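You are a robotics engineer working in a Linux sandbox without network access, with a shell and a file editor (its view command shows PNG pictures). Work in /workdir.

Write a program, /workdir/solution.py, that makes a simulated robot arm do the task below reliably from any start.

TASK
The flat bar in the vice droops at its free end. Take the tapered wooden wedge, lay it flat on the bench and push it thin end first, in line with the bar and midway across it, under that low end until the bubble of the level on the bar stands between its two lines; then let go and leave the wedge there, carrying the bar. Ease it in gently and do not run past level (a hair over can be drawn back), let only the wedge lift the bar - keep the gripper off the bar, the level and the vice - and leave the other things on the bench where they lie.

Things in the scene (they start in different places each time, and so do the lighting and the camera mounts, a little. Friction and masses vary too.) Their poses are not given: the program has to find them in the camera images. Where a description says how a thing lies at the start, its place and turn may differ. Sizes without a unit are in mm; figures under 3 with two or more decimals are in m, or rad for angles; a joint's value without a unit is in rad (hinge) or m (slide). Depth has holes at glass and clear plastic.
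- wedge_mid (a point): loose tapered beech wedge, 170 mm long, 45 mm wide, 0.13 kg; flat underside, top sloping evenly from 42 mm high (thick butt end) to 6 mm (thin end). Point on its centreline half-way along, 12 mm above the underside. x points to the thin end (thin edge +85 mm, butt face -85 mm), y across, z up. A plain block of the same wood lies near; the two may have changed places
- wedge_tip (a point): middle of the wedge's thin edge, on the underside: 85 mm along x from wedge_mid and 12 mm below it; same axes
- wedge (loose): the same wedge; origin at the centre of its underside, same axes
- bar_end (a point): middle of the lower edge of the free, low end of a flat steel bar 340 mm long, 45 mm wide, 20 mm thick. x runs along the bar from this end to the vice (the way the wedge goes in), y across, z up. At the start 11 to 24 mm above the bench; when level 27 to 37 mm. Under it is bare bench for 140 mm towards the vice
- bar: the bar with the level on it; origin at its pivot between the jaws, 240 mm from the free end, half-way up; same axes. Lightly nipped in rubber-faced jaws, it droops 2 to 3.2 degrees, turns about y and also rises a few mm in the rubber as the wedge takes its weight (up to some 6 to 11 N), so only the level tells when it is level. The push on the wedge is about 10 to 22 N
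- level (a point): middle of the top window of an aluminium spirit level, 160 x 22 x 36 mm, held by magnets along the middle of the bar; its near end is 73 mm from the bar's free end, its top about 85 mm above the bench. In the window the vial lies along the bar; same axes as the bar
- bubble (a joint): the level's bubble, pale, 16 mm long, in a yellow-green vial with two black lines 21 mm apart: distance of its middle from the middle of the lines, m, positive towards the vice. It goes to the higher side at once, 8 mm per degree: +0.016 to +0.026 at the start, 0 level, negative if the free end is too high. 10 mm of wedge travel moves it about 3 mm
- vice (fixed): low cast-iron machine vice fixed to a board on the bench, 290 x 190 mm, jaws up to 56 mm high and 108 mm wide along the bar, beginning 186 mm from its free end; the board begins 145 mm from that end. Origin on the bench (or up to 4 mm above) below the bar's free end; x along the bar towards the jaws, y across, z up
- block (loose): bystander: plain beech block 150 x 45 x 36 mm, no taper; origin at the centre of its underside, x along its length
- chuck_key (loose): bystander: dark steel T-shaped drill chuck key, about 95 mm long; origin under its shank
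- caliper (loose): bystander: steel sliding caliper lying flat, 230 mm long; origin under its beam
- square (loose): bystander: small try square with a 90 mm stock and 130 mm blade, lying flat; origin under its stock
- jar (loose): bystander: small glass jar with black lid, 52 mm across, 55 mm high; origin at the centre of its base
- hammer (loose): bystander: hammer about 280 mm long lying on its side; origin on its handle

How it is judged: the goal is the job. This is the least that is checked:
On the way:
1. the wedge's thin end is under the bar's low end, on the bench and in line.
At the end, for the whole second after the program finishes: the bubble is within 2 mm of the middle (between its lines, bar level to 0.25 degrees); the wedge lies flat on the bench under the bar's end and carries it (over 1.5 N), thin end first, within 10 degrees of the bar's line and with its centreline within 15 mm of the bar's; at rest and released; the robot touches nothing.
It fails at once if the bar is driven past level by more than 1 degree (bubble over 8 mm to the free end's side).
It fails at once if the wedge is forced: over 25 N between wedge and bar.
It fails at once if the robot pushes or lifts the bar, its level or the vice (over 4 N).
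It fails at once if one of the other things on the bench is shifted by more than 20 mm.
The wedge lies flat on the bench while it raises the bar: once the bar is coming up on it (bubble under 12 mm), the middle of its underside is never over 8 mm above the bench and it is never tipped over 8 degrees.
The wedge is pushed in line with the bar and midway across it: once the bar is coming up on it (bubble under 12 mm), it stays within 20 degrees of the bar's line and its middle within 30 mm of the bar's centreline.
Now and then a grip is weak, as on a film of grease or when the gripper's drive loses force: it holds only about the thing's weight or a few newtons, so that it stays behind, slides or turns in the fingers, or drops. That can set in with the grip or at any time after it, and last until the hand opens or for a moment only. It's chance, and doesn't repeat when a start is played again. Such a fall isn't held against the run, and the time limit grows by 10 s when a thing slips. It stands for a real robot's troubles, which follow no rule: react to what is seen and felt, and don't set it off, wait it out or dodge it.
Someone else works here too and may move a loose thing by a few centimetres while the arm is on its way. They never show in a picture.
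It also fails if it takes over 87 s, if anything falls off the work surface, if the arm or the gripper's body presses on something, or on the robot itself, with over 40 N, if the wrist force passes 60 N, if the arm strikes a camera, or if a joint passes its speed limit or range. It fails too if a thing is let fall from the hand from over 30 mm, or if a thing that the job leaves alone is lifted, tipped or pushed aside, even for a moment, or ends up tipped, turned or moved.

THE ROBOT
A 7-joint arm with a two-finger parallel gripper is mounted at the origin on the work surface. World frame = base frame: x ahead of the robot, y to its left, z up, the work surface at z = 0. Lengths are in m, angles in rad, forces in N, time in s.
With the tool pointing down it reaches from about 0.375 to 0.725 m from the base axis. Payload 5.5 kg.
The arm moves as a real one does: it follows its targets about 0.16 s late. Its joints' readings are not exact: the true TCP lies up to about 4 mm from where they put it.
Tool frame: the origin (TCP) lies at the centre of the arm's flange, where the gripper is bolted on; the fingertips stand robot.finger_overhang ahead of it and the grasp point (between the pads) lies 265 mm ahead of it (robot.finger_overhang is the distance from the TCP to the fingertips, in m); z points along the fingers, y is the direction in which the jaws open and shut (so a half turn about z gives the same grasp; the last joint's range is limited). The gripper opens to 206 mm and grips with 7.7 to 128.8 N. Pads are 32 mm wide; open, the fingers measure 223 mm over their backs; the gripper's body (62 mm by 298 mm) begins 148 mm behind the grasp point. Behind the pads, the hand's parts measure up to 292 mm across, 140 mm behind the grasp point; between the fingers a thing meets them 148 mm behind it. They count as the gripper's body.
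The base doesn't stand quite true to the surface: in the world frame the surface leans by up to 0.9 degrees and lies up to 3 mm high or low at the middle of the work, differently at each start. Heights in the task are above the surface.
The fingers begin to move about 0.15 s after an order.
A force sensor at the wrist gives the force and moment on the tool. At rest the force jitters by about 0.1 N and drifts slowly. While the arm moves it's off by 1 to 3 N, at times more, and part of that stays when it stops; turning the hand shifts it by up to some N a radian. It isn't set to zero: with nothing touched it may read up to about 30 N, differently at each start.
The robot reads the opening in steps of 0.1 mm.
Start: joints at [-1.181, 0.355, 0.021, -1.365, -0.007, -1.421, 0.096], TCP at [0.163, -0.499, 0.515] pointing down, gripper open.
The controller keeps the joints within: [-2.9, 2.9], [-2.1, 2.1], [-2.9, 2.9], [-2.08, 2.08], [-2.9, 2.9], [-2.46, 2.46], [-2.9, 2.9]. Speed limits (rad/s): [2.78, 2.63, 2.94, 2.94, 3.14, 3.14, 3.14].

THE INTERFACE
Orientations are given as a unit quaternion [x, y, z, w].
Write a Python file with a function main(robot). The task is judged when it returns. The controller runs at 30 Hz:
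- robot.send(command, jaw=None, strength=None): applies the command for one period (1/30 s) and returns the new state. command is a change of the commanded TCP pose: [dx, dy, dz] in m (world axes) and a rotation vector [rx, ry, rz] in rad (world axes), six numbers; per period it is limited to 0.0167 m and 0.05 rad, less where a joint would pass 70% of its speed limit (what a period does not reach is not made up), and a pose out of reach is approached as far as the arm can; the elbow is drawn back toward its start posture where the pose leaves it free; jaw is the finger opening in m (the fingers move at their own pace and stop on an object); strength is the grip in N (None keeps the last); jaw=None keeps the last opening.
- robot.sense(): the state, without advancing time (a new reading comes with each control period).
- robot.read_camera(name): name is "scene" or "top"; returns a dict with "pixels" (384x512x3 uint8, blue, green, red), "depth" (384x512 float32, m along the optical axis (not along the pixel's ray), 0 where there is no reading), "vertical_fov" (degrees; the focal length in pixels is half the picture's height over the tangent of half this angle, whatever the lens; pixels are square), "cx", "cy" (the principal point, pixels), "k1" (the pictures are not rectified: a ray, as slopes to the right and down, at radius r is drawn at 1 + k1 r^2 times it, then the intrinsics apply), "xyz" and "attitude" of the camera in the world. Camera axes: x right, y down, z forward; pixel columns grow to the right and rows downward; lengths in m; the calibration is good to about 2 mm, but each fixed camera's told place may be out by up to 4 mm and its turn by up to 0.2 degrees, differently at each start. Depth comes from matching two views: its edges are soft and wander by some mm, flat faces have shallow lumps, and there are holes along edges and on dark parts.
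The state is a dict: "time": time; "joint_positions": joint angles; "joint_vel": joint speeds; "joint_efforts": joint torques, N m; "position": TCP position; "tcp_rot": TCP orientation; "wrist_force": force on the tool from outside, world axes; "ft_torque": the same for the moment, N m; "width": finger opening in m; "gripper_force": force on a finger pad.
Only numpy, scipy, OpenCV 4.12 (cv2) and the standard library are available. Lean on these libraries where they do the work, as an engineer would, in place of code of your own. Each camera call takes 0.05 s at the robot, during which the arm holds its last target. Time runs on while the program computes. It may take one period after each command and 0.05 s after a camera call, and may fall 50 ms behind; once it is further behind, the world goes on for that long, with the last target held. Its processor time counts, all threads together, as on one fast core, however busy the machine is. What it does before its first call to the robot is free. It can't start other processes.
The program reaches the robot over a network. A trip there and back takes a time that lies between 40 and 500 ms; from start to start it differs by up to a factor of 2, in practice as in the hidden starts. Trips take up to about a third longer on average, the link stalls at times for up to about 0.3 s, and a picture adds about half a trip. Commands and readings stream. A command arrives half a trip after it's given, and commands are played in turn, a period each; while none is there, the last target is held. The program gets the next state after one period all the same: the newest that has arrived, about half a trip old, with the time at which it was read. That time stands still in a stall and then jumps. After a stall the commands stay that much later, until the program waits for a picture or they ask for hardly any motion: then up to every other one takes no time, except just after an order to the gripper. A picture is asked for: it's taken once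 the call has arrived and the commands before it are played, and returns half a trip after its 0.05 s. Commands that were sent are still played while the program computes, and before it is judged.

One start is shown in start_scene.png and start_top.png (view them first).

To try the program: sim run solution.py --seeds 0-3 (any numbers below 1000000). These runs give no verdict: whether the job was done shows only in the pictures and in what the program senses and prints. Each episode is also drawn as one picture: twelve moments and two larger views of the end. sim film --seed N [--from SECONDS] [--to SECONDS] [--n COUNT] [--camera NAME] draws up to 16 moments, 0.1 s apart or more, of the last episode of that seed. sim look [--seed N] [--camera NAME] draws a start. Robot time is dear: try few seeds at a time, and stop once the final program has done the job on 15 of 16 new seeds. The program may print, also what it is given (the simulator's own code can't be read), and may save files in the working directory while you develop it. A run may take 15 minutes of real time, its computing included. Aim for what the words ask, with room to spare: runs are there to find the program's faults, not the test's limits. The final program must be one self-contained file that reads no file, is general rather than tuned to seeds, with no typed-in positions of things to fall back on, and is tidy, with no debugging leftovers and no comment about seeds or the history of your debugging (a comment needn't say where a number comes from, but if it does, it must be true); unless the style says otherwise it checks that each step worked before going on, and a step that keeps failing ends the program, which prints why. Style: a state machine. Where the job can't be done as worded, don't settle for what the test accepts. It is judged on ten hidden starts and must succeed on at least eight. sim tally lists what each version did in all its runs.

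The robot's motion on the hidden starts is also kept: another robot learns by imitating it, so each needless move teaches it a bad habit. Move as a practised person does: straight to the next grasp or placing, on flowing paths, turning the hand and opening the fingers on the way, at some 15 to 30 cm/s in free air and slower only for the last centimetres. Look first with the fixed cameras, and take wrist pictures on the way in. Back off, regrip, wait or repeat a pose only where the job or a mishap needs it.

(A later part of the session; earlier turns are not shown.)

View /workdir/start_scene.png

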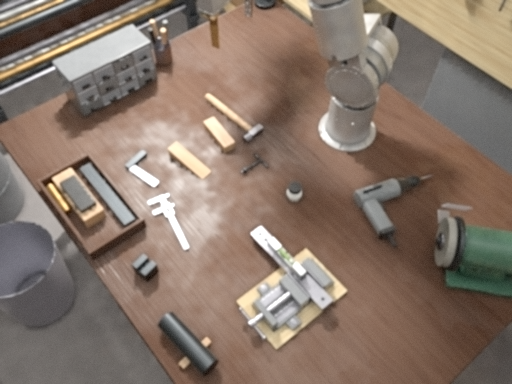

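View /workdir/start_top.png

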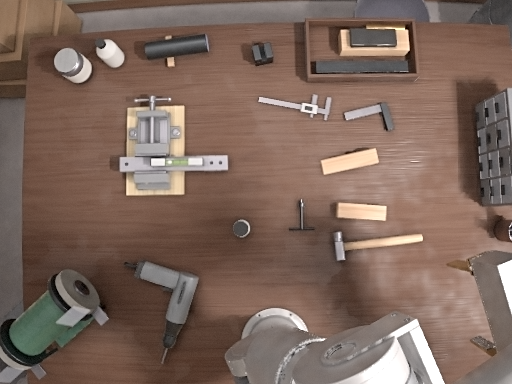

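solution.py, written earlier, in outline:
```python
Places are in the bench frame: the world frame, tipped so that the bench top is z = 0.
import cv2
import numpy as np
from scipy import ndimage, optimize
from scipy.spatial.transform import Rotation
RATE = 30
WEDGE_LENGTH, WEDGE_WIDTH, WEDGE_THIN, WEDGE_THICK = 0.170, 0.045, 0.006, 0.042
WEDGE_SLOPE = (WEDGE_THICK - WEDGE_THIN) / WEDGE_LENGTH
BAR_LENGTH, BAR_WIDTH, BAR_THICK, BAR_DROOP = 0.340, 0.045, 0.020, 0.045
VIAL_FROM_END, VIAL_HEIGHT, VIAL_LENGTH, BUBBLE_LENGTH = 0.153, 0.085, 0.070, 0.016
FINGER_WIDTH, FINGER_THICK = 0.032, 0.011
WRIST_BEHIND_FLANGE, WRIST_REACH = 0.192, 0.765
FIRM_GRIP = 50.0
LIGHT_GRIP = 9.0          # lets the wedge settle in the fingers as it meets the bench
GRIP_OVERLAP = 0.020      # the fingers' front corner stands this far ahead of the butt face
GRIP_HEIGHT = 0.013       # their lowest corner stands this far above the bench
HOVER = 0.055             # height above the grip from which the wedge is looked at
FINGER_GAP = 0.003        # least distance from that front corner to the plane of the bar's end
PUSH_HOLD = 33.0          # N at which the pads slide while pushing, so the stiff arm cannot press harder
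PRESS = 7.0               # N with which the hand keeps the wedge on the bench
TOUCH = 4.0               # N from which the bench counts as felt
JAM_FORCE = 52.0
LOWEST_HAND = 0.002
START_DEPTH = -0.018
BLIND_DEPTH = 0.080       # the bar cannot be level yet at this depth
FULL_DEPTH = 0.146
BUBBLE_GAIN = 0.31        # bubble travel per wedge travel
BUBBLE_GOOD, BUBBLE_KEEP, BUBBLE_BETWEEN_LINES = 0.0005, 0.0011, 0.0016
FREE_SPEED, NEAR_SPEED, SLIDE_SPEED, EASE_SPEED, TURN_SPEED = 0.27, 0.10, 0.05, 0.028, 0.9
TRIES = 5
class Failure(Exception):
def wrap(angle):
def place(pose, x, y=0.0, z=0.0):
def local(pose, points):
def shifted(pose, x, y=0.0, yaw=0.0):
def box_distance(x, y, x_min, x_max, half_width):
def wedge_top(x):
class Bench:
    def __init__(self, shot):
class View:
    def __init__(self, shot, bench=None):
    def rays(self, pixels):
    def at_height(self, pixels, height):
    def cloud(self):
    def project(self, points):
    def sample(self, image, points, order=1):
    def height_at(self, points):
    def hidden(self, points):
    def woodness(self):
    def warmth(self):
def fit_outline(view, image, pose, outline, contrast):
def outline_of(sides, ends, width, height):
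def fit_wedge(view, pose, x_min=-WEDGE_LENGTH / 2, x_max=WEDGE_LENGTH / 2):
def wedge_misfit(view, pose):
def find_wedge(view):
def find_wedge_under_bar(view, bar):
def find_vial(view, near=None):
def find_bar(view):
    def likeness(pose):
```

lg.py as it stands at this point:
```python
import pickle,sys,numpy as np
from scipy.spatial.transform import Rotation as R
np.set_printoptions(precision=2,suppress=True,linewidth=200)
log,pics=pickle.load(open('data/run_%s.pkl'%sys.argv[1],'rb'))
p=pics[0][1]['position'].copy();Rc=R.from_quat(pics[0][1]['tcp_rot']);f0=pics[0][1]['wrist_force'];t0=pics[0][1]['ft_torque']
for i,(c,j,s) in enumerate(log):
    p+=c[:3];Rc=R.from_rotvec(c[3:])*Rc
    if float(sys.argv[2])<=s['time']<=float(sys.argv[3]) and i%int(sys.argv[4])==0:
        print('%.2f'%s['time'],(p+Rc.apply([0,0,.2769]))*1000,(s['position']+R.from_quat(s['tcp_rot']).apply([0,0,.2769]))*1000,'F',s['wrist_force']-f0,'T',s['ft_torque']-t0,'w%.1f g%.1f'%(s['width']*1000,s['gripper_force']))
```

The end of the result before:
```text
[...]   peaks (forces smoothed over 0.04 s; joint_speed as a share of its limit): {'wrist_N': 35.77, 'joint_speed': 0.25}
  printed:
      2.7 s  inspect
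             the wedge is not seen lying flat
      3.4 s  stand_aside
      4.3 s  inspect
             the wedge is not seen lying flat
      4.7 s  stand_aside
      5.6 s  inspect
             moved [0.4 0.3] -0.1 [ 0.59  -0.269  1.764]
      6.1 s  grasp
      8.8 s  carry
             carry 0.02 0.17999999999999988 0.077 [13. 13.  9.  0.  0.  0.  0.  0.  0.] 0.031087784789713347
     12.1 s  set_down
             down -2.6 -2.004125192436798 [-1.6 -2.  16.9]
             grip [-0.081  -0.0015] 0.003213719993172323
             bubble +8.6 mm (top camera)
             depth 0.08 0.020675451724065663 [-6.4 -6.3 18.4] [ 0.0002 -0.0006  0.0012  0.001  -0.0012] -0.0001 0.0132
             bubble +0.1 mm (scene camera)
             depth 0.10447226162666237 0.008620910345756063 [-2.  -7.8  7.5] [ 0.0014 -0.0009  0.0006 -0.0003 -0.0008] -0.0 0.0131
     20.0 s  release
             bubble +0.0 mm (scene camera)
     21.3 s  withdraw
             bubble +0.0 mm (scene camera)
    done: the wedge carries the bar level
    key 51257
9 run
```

```bash
cd /workdir; python3 lg.py 39548 4.2 5.6 1; python3 lg.py 39548 9.1 10.4 2; cat > bub2.py <<'E'
import pickle,cv2,numpy as np,sys
from solution import *
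r=[]
for k in sys.argv[1:]:
    log,p=pickle.load(open('data/run_%s.pkl'%k,'rb'));b=Bench(p[0][2]);bar,h=find_bar(View(p[0][2],b))
    for n,s,sh in p:
        v=View(sh,b);vial=find_vial(v,place(bar,.153,0,.085));bb=read_bubble(v,bar)
        if vial is None: continue
        X,Y=np.meshgrid(np.arange(-240,240)*.0002,np.arange(-60,60)*.0002)
        P=place(shifted(bar,.153,local(bar,vial)[1]),X,Y,.085)
        im=np.dstack([v.sample(c,P,order=3) for c in(v.blue,v.green,v.red)]).clip(0,255).astype(np.uint8)
        for d in(-35,-10.5,0,10.5,35): cv2.line(im,(int(240+d*5),0),(int(240+d*5),14),(0,0,255))
        cv2.putText(im,'%s %s'%(n,None if bb is None else round(bb*1000,1)),(2,112),0,.6,(255,0,0),2)
        r.append(im)
while len(r)%4:r.append(r[0]*0)
cv2.imwrite('m.png',np.vstack([np.hstack(r[i:i+4]) for i in range(0,len(r),4)]))
E
python3 bub2.py 45032 78059 39548
cat > th.py <<'E'
import pickle,cv2,numpy as np,sys
from solution import *
ims=[]
for k in sys.argv[1:]:
    log,p=pickle.load(open('data/run_%s.pkl'%k,'rb'));b=Bench(p[0][2]);J=Job(None);r=[]
    for i in range(2):
        v=View(p[i][2],b);w=find_wedge(v);print(k,i,w)
        if w is not None:J.wedge=w
        J.map_things(v,None if i==0 else place(J.wedge,-.08))
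        im=cv2.resize(p[i][2]['pixels'],None,fx=3,fy=3,interpolation=cv2.INTER_CUBIC)
        for u in v.project(J.things)[0]*3+1: cv2.circle(im,(int(u[0]),int(u[1])),1,(255,0,0))
        r.append(im[240:780,400:1300])
    ims.append(np.hstack(r))
cv2.imwrite('m2.png',np.vstack(ims))
E
python3 th.py 84119 51257 80195
```

View /workdir/m.png

View /workdir/m2.png

```text
4.22 [ 461.57 -344.69   21.06] [ 461.99 -345.06   21.73] F [-0.17 -1.11 -0.25] T [-0.71 -0.14 -0.02] w76.1 g0.0
4.25 [ 461.57 -344.69   21.06] [ 461.99 -345.12   21.71] F [-0.08 -0.67 -0.44] T [-0.7  -0.13 -0.03] w71.5 g0.0
4.29 [ 461.57 -344.69   21.06] [ 461.99 -345.17   21.7 ] F [ 0.02 -0.91 -0.49] T [-0.69 -0.13 -0.02] w63.0 g0.0
4.32 [ 461.57 -344.69   21.06] [ 462.   -345.19   21.7 ] F [ 0.01 -1.18 -0.58] T [-0.7  -0.13 -0.02] w57.4 g0.0
4.35 [ 461.57 -344.69   21.06] [ 462.02 -345.21   21.69] F [ 2.16 -0.99 -0.63] T [-0.72 -0.64 -0.2 ] w49.2 g0.6
4.38 [ 461.57 -344.69   21.06] [ 462.01 -345.24   21.68] F [-0.28 -0.89  1.58] T [-0.4  -0.03 -0.  ] w44.7 g50.1
4.42 [ 461.57 -344.69   21.08] [ 462.   -345.23   21.68] F [ 0.73 -1.4   2.89] T [-0.49 -0.27 -0.07] w44.7 g49.9
4.45 [ 461.57 -344.69   21.15] [ 461.99 -345.23   21.67] F [ 0.92 -1.81  3.79] T [-0.53 -0.33 -0.09] w44.7 g49.9
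4.47 [ 461.56 -344.69   21.36] [ 461.99 -345.23   21.67] F [ 0.92 -1.9   3.86] T [-0.52 -0.33 -0.09] w44.7 g49.9
4.51 [ 461.56 -344.68   21.77] [ 461.99 -345.23   21.67] F [ 0.71 -1.73  3.74] T [-0.53 -0.34 -0.1 ] w44.7 g49.9
4.55 [ 461.56 -344.68   22.47] [ 461.99 -345.23   21.67] F [ 1.07 -2.04  3.81] T [-0.53 -0.33 -0.1 ] w44.7 g49.9
4.58 [ 461.56 -344.67   23.53] [ 461.97 -345.21   21.64] F [ 0.41 -1.3  -0.09] T [-0.56 -0.22 -0.05] w44.8 g21.1
4.62 [ 461.55 -344.63   24.97] [ 461.91 -345.15   21.61] F [ 0.19 -1.3   0.14] T [-0.72 -0.29 -0.07] w44.9 g9.6
4.65 [ 461.55 -344.47   26.77] [ 461.83 -345.08   21.57] F [ 0.38 -1.44  0.18] T [-0.71 -0.3  -0.08] w44.9 g7.8
4.68 [ 461.54 -344.05   28.84] [ 461.76 -345.01   21.54] F [ 0.67 -1.21  0.01] T [-0.71 -0.29 -0.09] w44.9 g7.5
4.72 [ 461.54 -343.21   31.05] [ 461.71 -344.97   21.51] F [ 0.43 -1.12  0.15] T [-0.7  -0.29 -0.08] w44.9 g7.4
4.75 [ 461.54 -341.79   33.26] [ 461.7  -344.95   21.51] F [ 0.77 -0.9   0.14] T [-0.7  -0.29 -0.08] w44.9 g7.4
4.79 [ 461.55 -339.66   35.32] [ 461.7  -344.95   21.51] F [ 0.69 -1.25  0.36] T [-0.68 -0.29 -0.08] w44.9 g7.4
4.82 [ 461.56 -336.74   37.1 ] [ 461.7  -344.95   21.51] F [ 0.52 -1.35  0.03] T [-0.69 -0.29 -0.08] w44.9 g7.4
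4.84 [ 461.57 -332.98   38.52] [ 461.7  -344.95   21.51] F [ 0.58 -1.35  0.11] T [-0.69 -0.29 -0.08] w44.9 g7.4
4.89 [ 461.6  -328.42   39.55] [ 461.7  -344.95   21.51] F [ 0.57 -1.41  0.09] T [-0.69 -0.29 -0.09] w44.9 g7.4
4.92 [ 461.62 -323.15   40.23] [ 461.69 -344.95   21.51] F [ 1.04 -1.74 -0.31] T [-0.77 -0.35 -0.11] w44.9 g7.4
4.95 [ 461.66 -317.31   40.61] [ 461.47 -344.79   21.59] F [ 1.66 -2.11 -2.14] T [-0.85 -0.39 -0.1 ] w44.9 g7.4
4.97 [ 461.69 -311.06   40.78] [ 461.14 -344.55   21.78] F [ 1.09 -2.08 -2.21] T [-0.84 -0.29 -0.07] w44.9 g7.4
5.02 [ 461.73 -304.54   40.82] [ 459.86 -343.71   23.3 ] F [-0.53 -2.25 -2.86] T [-0.78 -0.17 -0.04] w44.9 g7.4
5.04 [ 461.77 -297.91   40.79] [ 459.53 -343.44   24.62] F [-1.15 -1.23 -2.11] T [-0.74 -0.13 -0.  ] w44.9 g7.4
5.08 [ 461.81 -291.24   40.75] [ 459.79 -343.41   27.44] F [-2.23 -2.74 -1.68] T [-0.85 -0.01  0.07] w44.9 g7.4
5.12 [ 461.85 -284.58   40.72] [ 460.54 -342.9    30.06] F [-0.64 -2.98 -0.61] T [-1.03 -0.19  0.01] w44.9 g7.4
5.16 [ 461.89 -277.91   40.68] [ 461.06 -340.06   33.66] F [ 0.85 -3.12 -0.68] T [-1.05 -0.24 -0.02] w44.9 g7.4
5.19 [ 461.93 -271.24   40.64] [ 461.08 -336.3    36.35] F [ 0.05 -1.28  0.2 ] T [-0.87 -0.1   0.01] w44.8 g7.4
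5.22 [ 461.96 -264.58   40.6 ] [ 461.29 -332.13   38.37] F [ 0.24 -1.13 -0.38] T [-0.88 -0.12  0.  ] w44.7 g7.4
5.25 [ 462.   -257.91   40.56] [ 461.43 -328.75   39.45] F [ 0.32 -3.24  0.78] T [-0.92 -0.16 -0.02] w44.5 g7.4
5.28 [ 462.04 -251.24   40.53] [ 461.44 -323.69   40.41] F [ 0.77 -3.34  0.85] T [-0.93 -0.17 -0.03] w44.1 g7.3
5.32 [ 462.08 -244.58   40.49] [ 461.18 -317.93   40.98] F [-0.52 -1.95  0.38] T [-0.86 -0.13 -0.02] w43.2 g7.3
5.36 [ 462.12 -237.91   40.45] [ 460.65 -309.81   41.39] F [1.28 0.65 1.54] T [-0.36 -0.69 -0.2 ] w38.7 g1.4
5.38 [ 462.12 -237.91   40.45] [ 460.31 -304.61   41.49] F [-0.86 -0.23 -0.18] T [-0.68 -0.05 -0.02] w26.1 g0.0
5.42 [ 462.12 -237.91   40.45] [ 459.94 -297.67   41.51] F [-0.27 -0.57 -0.69] T [-0.69 -0.1  -0.03] w12.9 g0.0
5.45 [ 462.12 -237.91   40.45] [ 459.59 -290.74   41.46] F [ 0.18 -0.56 -0.76] T [-0.7  -0.1  -0.04] w6.4 g0.0
5.49 [ 462.12 -237.91   40.45] [ 459.29 -282.1    41.38] F [ 0.54 -0.57 -1.52] T [-0.7  -0.09 -0.04] w2.7 g0.0
5.51 [ 462.12 -237.91   40.45] [ 459.22 -278.67   41.35] F [ 0.71 -0.03 -1.03] T [-0.69 -0.08 -0.03] w1.9 g0.0
5.56 [ 462.12 -237.91   40.45] [ 459.17 -268.49   41.3 ] F [ 0.3   0.03 -0.18] T [-0.7  -0.08 -0.04] w0.6 g0.0
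5.57 [ 462.12 -237.91   40.45] [ 459.18 -266.81   41.29] F [ 0.61 -0.42 -0.58] T [-0.7  -0.07 -0.04] w0.5 g0.0
9.13 [ 449.13 -332.88   20.95] [ 449.52 -333.35   21.6 ] F [-0.46 -1.36 -0.54] T [-0.72 -0.05 -0.03] w72.9 g0.0
9.20 [ 449.13 -332.88   20.95] [ 449.33 -333.49   21.53] F [-0.24 -1.32 -0.3 ] T [-0.71 -0.04 -0.04] w59.3 g0.0
9.27 [ 449.13 -332.88   20.95] [ 449.18 -333.58   21.46] F [-1.82 -1.09  2.59] T [-0.23  0.07  0.06] w44.8 g49.8
9.33 [ 449.13 -332.88   21.04] [ 449.13 -333.59   21.45] F [1.03 0.12 4.67] T [ 0.1  -0.42 -0.17] w44.7 g49.8
9.41 [ 449.13 -332.88   21.66] [ 449.1  -333.61   21.45] F [0.34 0.41 4.86] T [ 0.17 -0.28 -0.13] w44.7 g49.8
9.47 [ 449.12 -332.87   23.42] [ 449.07 -333.71   21.42] F [-1.44 -1.36  0.77] T [-0.56  0.29  0.24] w44.7 g37.6
9.53 [ 449.12 -332.67   26.66] [ 448.7  -333.91   21.32] F [-0.18 -0.66 -0.19] T [-0.61 -0.2  -0.09] w44.9 g6.9
9.60 [ 449.16 -331.4    30.94] [ 448.39 -333.94   21.23] F [ 0.22 -0.67  0.05] T [-0.65 -0.25 -0.11] w44.9 g5.9
9.67 [ 449.31 -327.87   35.21] [ 448.23 -333.99   21.19] F [ 0.19 -0.72 -0.12] T [-0.59 -0.22 -0.1 ] w44.9 g5.8
9.73 [ 449.6  -321.19   38.41] [ 448.2  -334.06   21.19] F [-0.31 -0.66 -0.18] T [-0.68 -0.17 -0.08] w44.9 g5.8
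9.80 [ 450.05 -311.37   40.12] [ 448.42 -333.9    21.19] F [-0.92 -1.38 -0.03] T [-0.79  0.    0.01] w44.9 g5.8
9.87 [ 450.6  -299.29   40.67] [ 448.28 -333.04   21.85] F [ 0.55 -0.97 -1.49] T [-0.85 -0.25 -0.12] w44.9 g5.8
9.93 [ 451.2  -286.15   40.69] [ 447.34 -332.     24.46] F [-0.79 -0.85 -1.83] T [-0.69 -0.14 -0.06] w44.9 g5.8
10.00 [ 451.81 -272.83   40.62] [ 447.58 -332.29   30.04] F [-0.85 -2.92 -1.75] T [-1.06  0.08  0.05] w44.9 g5.8
10.07 [ 452.42 -259.51   40.54] [ 448.81 -327.21   35.73] F [ 0.2  -3.84  1.36] T [-0.99 -0.01 -0.01] w44.8 g5.8
10.13 [ 453.03 -246.2    40.47] [ 449.95 -317.42   39.74] F [ 0.98 -1.02  1.06] T [-0.89 -0.06 -0.04] w44.6 g5.8
10.20 [ 453.64 -232.88   40.39] [ 450.43 -306.07   41.32] F [ 0.15 -2.67  1.2 ] T [-0.53 -0.16 -0.09] w41.7 g3.0
10.25 [ 453.95 -226.22   40.38] [ 450.26 -296.15   41.74] F [ 0.56 -2.02 -1.04] T [-0.76 -0.03 -0.05] w21.2 g0.0
10.33 [ 453.94 -226.21   40.8 ] [ 449.88 -278.88   41.69] F [-0.82 -1.08 -1.64] T [-0.72 -0.01 -0.04] w3.6 g0.0
84119 0 [ 0.57270368 -0.25871274  1.71816758]
84119 1 None
51257 0 [ 0.58989763 -0.2696      1.76520806]
51257 1 None
80195 0 [ 0.55876432 -0.26233502  1.63364375]
80195 1 [ 0.55912518 -0.2623726   1.64041159]
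```

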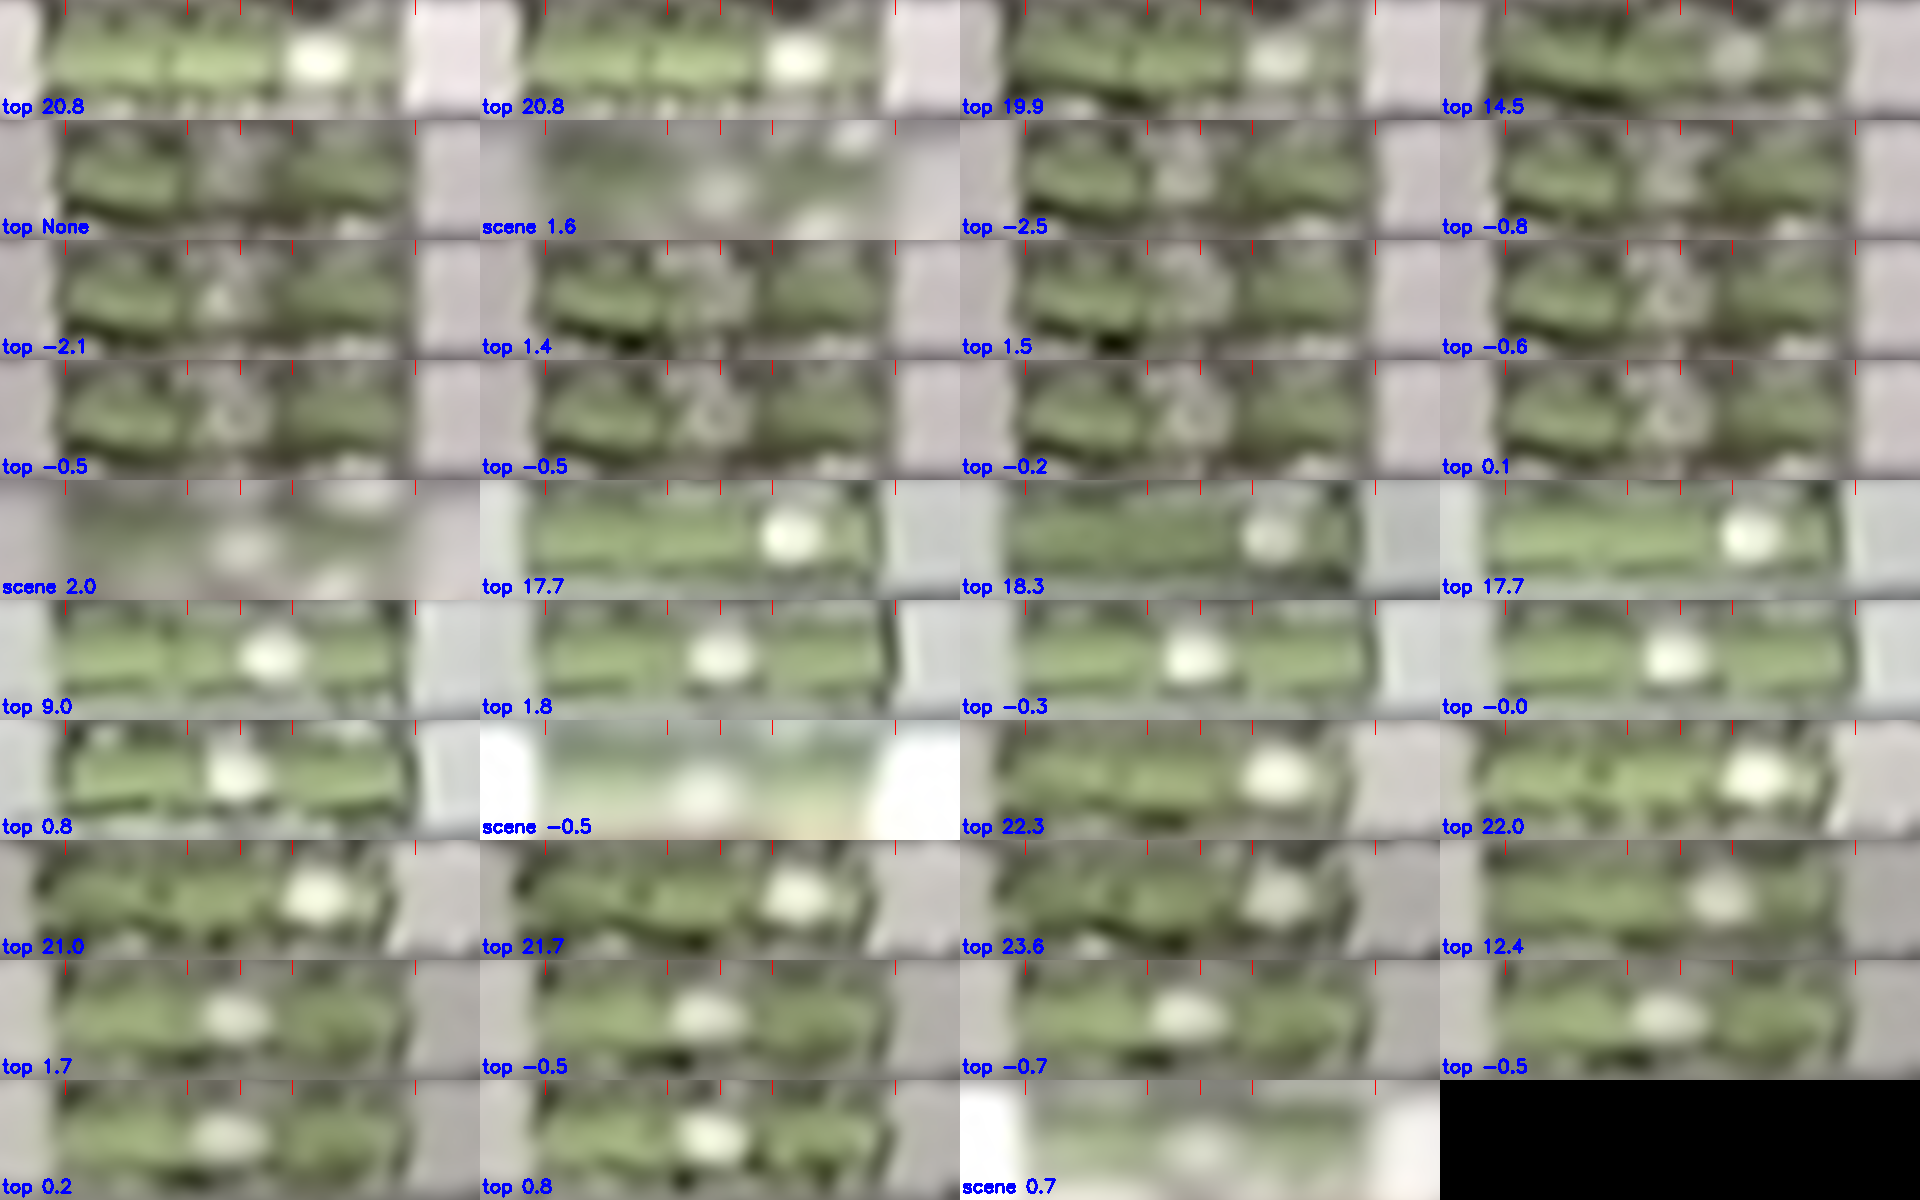

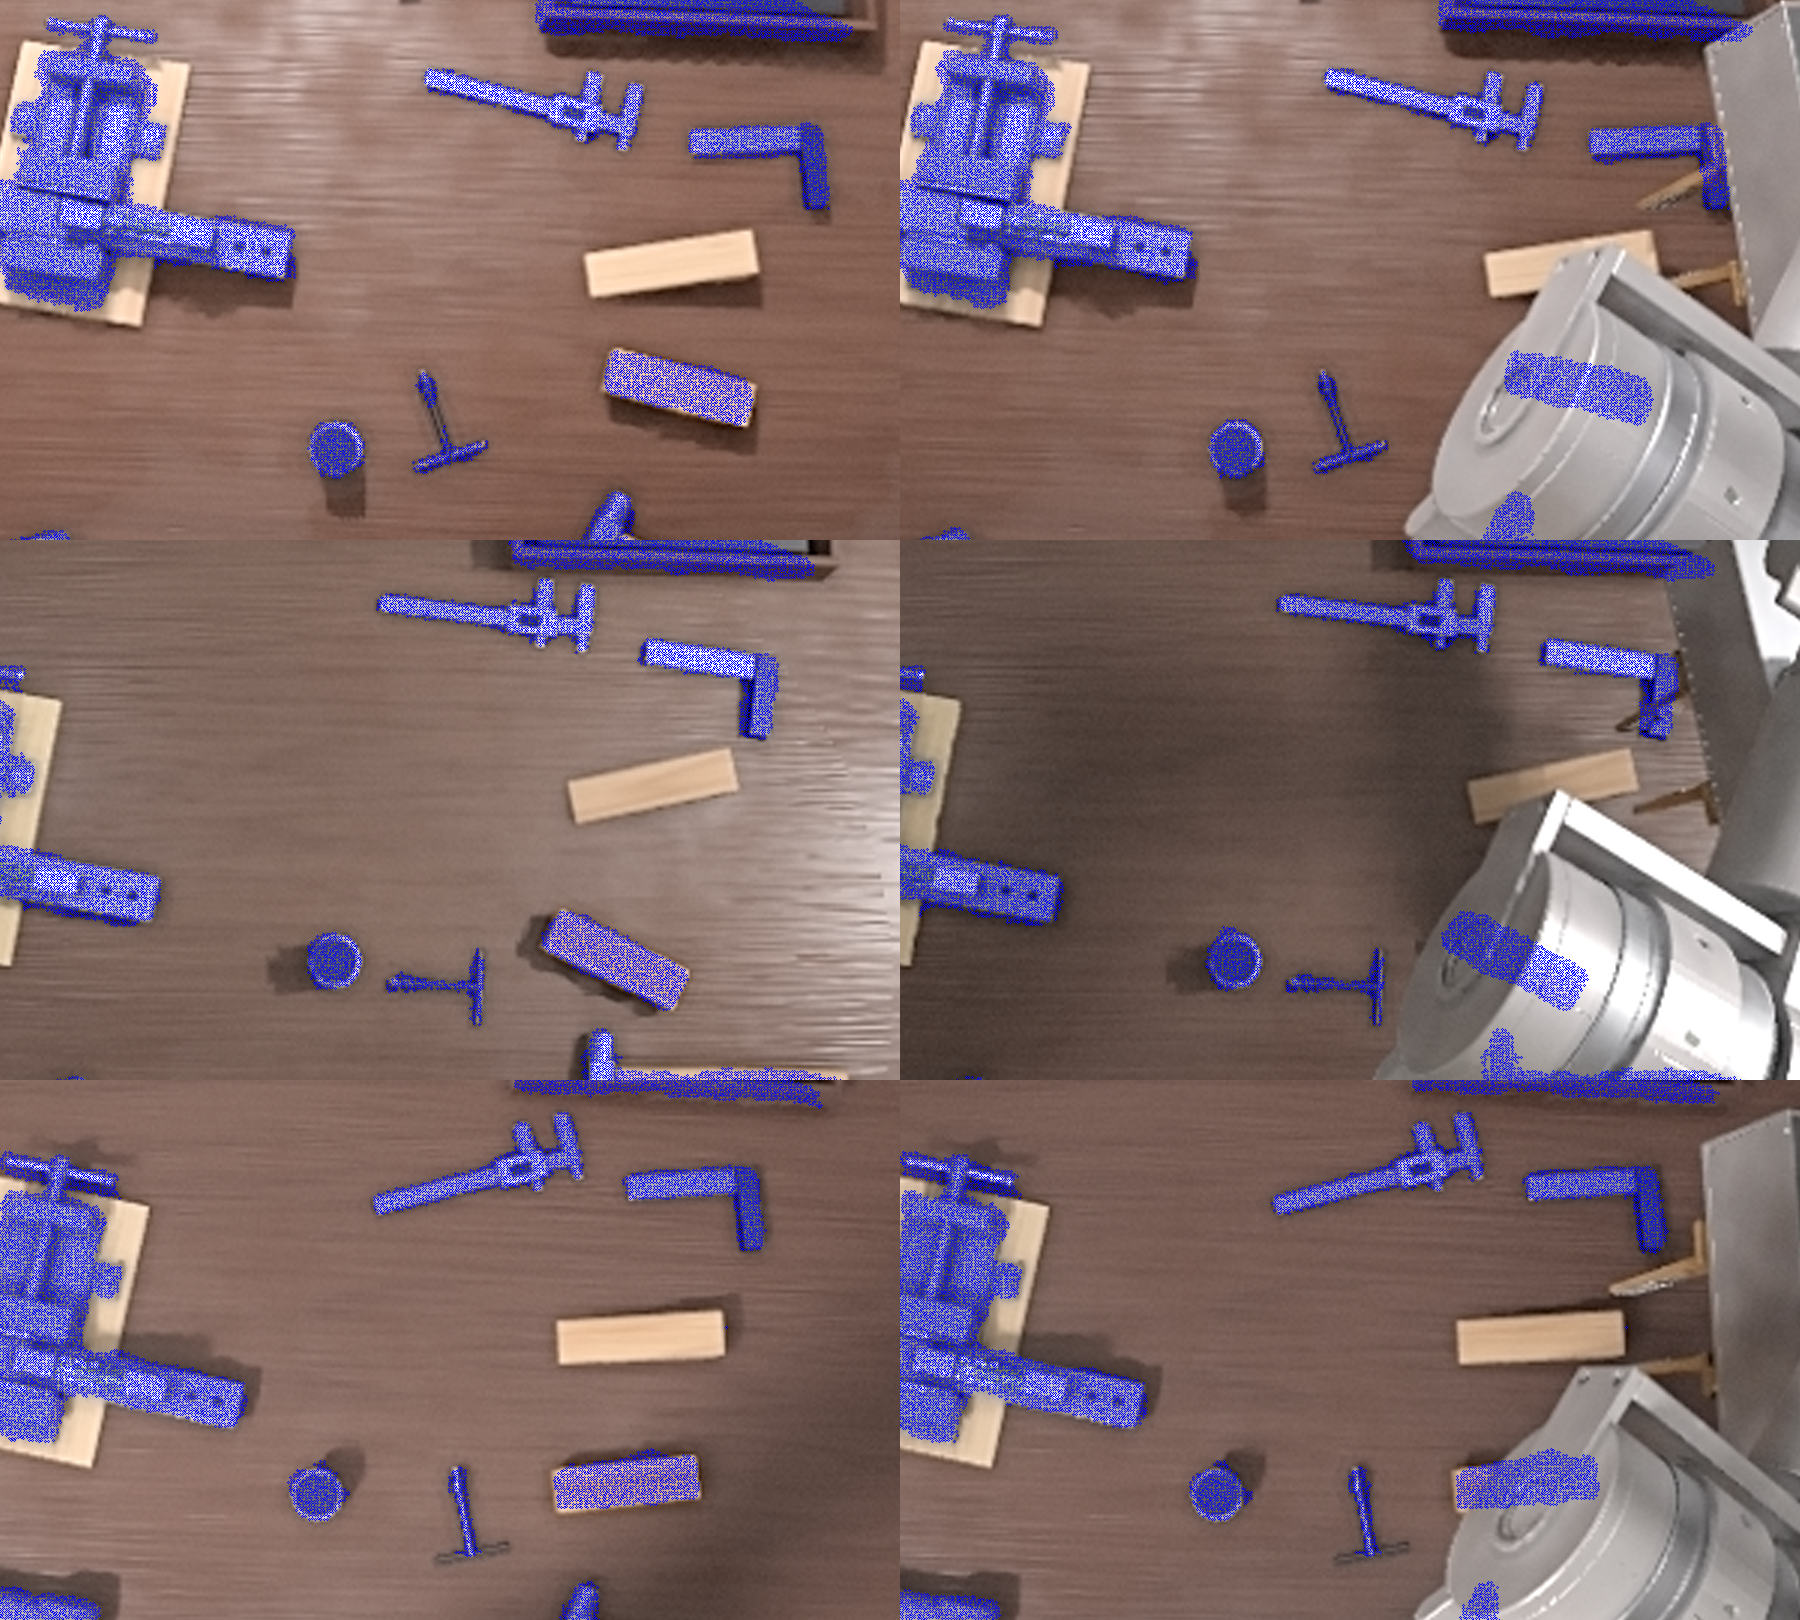

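```bash
cd /workdir; cat > be.py <<'E'
import pickle,cv2,numpy as np,sys,glob
from solution import *
np.set_printoptions(precision=1,suppress=True,linewidth=220,sign=' ')
def prof(v,bar):
    vial=find_vial(v,place(bar,.153,0,.085))
    if vial is None: return None
    x=np.arange(-120,121)*.0005;y=np.linspace(-.003,.003,5)
    P=place(shifted(bar,.153,local(bar,vial)[1]),x[:,None],y,.085)
    if v.hidden(P[30:-30]).any(): return None
    return x*1000,[v.sample(c,P).mean(1) for c in(v.blue,v.green,v.red)]
def ends(x,l):
    t=(np.percentile(l,80)+np.percentile(l,15))/2;i=np.flatnonzero(l>t);a,b=i[0],i[-1]
    return np.interp(t,l[a-1:a+1],x[a-1:a+1]),np.interp(t,l[b:b+2][::-1],x[b:b+2][::-1])
def hump(x,p,m):
    s=abs(x-m)<30;x=x[s];p=p[s];p=(p-np.median(p))/np.ptp(p)
    f=optimize.least_squares(lambda c:c[1]+c[3]*(x-m)/30+c[2]*np.exp(-((x-c[0])/6.7)**2)-p,[x[ndimage.uniform_filter1d(p,20).argmax()],0,1,0],loss='soft_l1',f_scale=.1);return f.x[0]
def est(v,bar):
    r=prof(v,bar)
    if r is None: return None
    x,(b,g,r)=r
    e1=ends(x,g-b);e2=ends(x,(g-b)/g);m=np.mean(e2)
    d=ndimage.gaussian_filter1d(r+g+b,2,order=1)
    L=abs(x-m+35)<7;Rr=abs(x-m-35)<7
    def cen(mask,dd):
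        w=np.clip(dd*mask-.5*(dd*mask).max(),0,None);return (w*x).sum()/w.sum()
    e3=(cen(L,-d),cen(Rr,d))
    return np.array([np.mean(e1),m,np.mean(e3),hump(x,b,m),hump(x,b/g,m),hump(x,g,m),np.diff(e2)[0],np.diff(e3)[0]])
A=[]
for f in sorted(glob.glob('data/run_*.pkl')):
    log,p=pickle.load(open(f,'rb'))
    if len(p)<6: continue
    b=Bench(p[0][2]);bar,h=find_bar(View(p[0][2],b))
    E=[est(View(sh,b),bar) if n==w else None for (n,s,sh),w in zip(p[-3:],('top','top','scene'))]
    if any(e is None for e in E): continue
    o=[View(sh,b).origin for n,s,sh in p[-2:]]
    tn=[(local(bar,oo)[0]-.153)/(oo[2]-.085) for oo in o]
    print(f[9:14],*E,np.round(tn,2)*10);A.append(E)
A=np.array(A)
for mi,mn in enumerate(('G-B','ratio','lum')):
  for bi,bn in enumerate(('blue','ratio','green')):
    B=A[:,:,3+bi]-A[:,:,mi]
    print(mn,bn,'top mean %.2f sd %.2f | top-top %.2f | scene-top %.2f sd %.2f max %.2f'%(B[:,:2].mean(),B[:,:2].std(),(B[:,0]-B[:,1]).std(),(B[:,2]-B[:,1]).mean(),(B[:,2]-B[:,1]).std(),abs(B[:,2]-B[:,1]).max()))
E
python3 be.py; sim film --seed 4 --from 27 --to 27.5 --n 1 --camera top; python3 -c "
import cv2,glob;[print(f,cv2.imread(f).shape) for f in glob.glob('pics/part*')]"
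```

```text
10057 [-0.8 -0.6  0.3 -0.1 -0.1 -0.1 71.6 74.4] [-0.9 -0.7  0.3 -0.1 -0.1  0.  71.7 74.3] [-3.7 -4.2 -5.  -3.5 -3.7 -3.5 68.  70.3] [-1.5  5.2]
31270 [-0.7 -0.6 -0.9 -1.  -1.2 -0.9 71.1 74.2] [-0.7 -0.5 -0.9 -1.  -1.2 -0.9 71.  74.2] [-4.  -4.2 -4.7 -4.9 -5.1 -4.7 69.5 71.6] [-2.9  3.4]
35403 [-0.6 -0.6 -0.  -0.7 -0.9 -0.5 69.9 71.7] [-0.7 -0.6 -0.  -0.7 -1.  -0.4 69.8 71.7] [  1.8   1.3   0.6   2.3   1.8   2.6  71.4  74.4] [-1.6  3.8]
39548 [-2.9 -1.9 -1.7 -2.6 -1.9 -2.9 71.  73.2] [-2.6 -1.7 -1.8 -1.7 -1.4 -1.8 71.6 73.4] [-0.5 -0.3 -0.7  0.7  1.4  0.4 67.  69.8] [-2.7  4.3]
45032 [-1.4 -1.5 -1.1 -1.3 -0.5 -1.7 70.5 73.2] [-1.7 -1.7 -1.1 -1.4 -0.5 -1.9 70.4 73.2] [-1.2 -1.6 -1.2  0.5  0.3  0.5 69.2 71.7] [-1.8  5.1]
48498 [-1.5 -1.5 -0.5 -1.5 -2.1 -1.3 71.6 74.3] [-1.7 -1.6 -0.6 -1.8 -2.2 -1.6 71.8 74.3] [  2.6   2.6   2.    1.9   1.4   2.2  67.   68.8] [-1.7  4.8]
52311 [-1.8 -1.2 -0.8 -2.1 -2.3 -2.  74.3 75. ] [-1.7 -1.2 -0.8 -2.1 -2.2 -2.  74.5 74.8] [-6.1 -6.6 -7.1 -7.  -7.3 -6.7 69.3 72.5] [-2.7  1.8]
63089 [-1.7 -1.6 -1.2 -1.7 -1.5 -1.8 71.3 74.6] [-1.6 -1.5 -1.2 -1.7 -1.4 -1.7 71.4 74.7] [  1.    0.6   0.5   1.6   1.8   1.5  67.6  70.8] [-2.7  3.5]
64714 [-0.6 -0.7  0.1 -0.6 -0.7 -0.5 70.6 73.1] [-0.4 -0.7  0.1 -0.6 -0.7 -0.5 71.1 73.5] [  6.7   6.6   5.5   6.8   6.3   7.2  69.5  70.7] [-1.9  3.2]
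78059 [-1.3 -0.6 -0.6 -1.5 -1.  -1.8 71.5 73.4] [-1.6 -1.1 -1.  -1.  -0.3 -1.3 72.4 74.3] [-2.4 -2.5 -2.8 -2.9 -2.3 -3.2 66.6 67.5] [-2.1  2.9]
80195 [-0.9 -0.6 -0.9 -1.2 -1.4 -1.1 72.4 75.1] [-0.8 -0.5 -1.  -1.2 -1.4 -1.2 72.4 75.3] [  2.9   2.5   1.3   2.    2.3   1.8  70.1  72. ] [-2.6  4.1]
G-B blue top mean 0.07 sd 0.39 | top-top 0.33 | scene-top -0.09 sd 0.75 max 1.45
G-B ratio top mean 0.14 sd 0.67 | top-top 0.34 | scene-top -0.21 sd 0.63 max 1.22
G-B green top mean 0.04 sd 0.37 | top-top 0.35 | scene-top -0.01 sd 0.83 max 1.90
ratio blue top mean -0.20 sd 0.43 | top-top 0.38 | scene-top 0.40 sd 0.73 max 1.80
ratio ratio top mean -0.13 sd 0.65 | top-top 0.38 | scene-top 0.29 sd 0.68 max 1.37
ratio green top mean -0.23 sd 0.46 | top-top 0.40 | scene-top 0.49 sd 0.79 max 2.25
lum blue top mean -0.56 sd 0.41 | top-top 0.40 | scene-top 1.28 sd 0.78 max 2.34
lum ratio top mean -0.49 sd 0.67 | top-top 0.36 | scene-top 1.16 sd 0.71 max 2.13
lum green top mean -0.59 sd 0.39 | top-top 0.42 | scene-top 1.36 sd 0.84 max 2.46
picture: /workdir/pics/part_1_4.png
pics/part_0_0.png (900, 1200, 3)
pics/part_1_4.png (450, 1200, 3)
```

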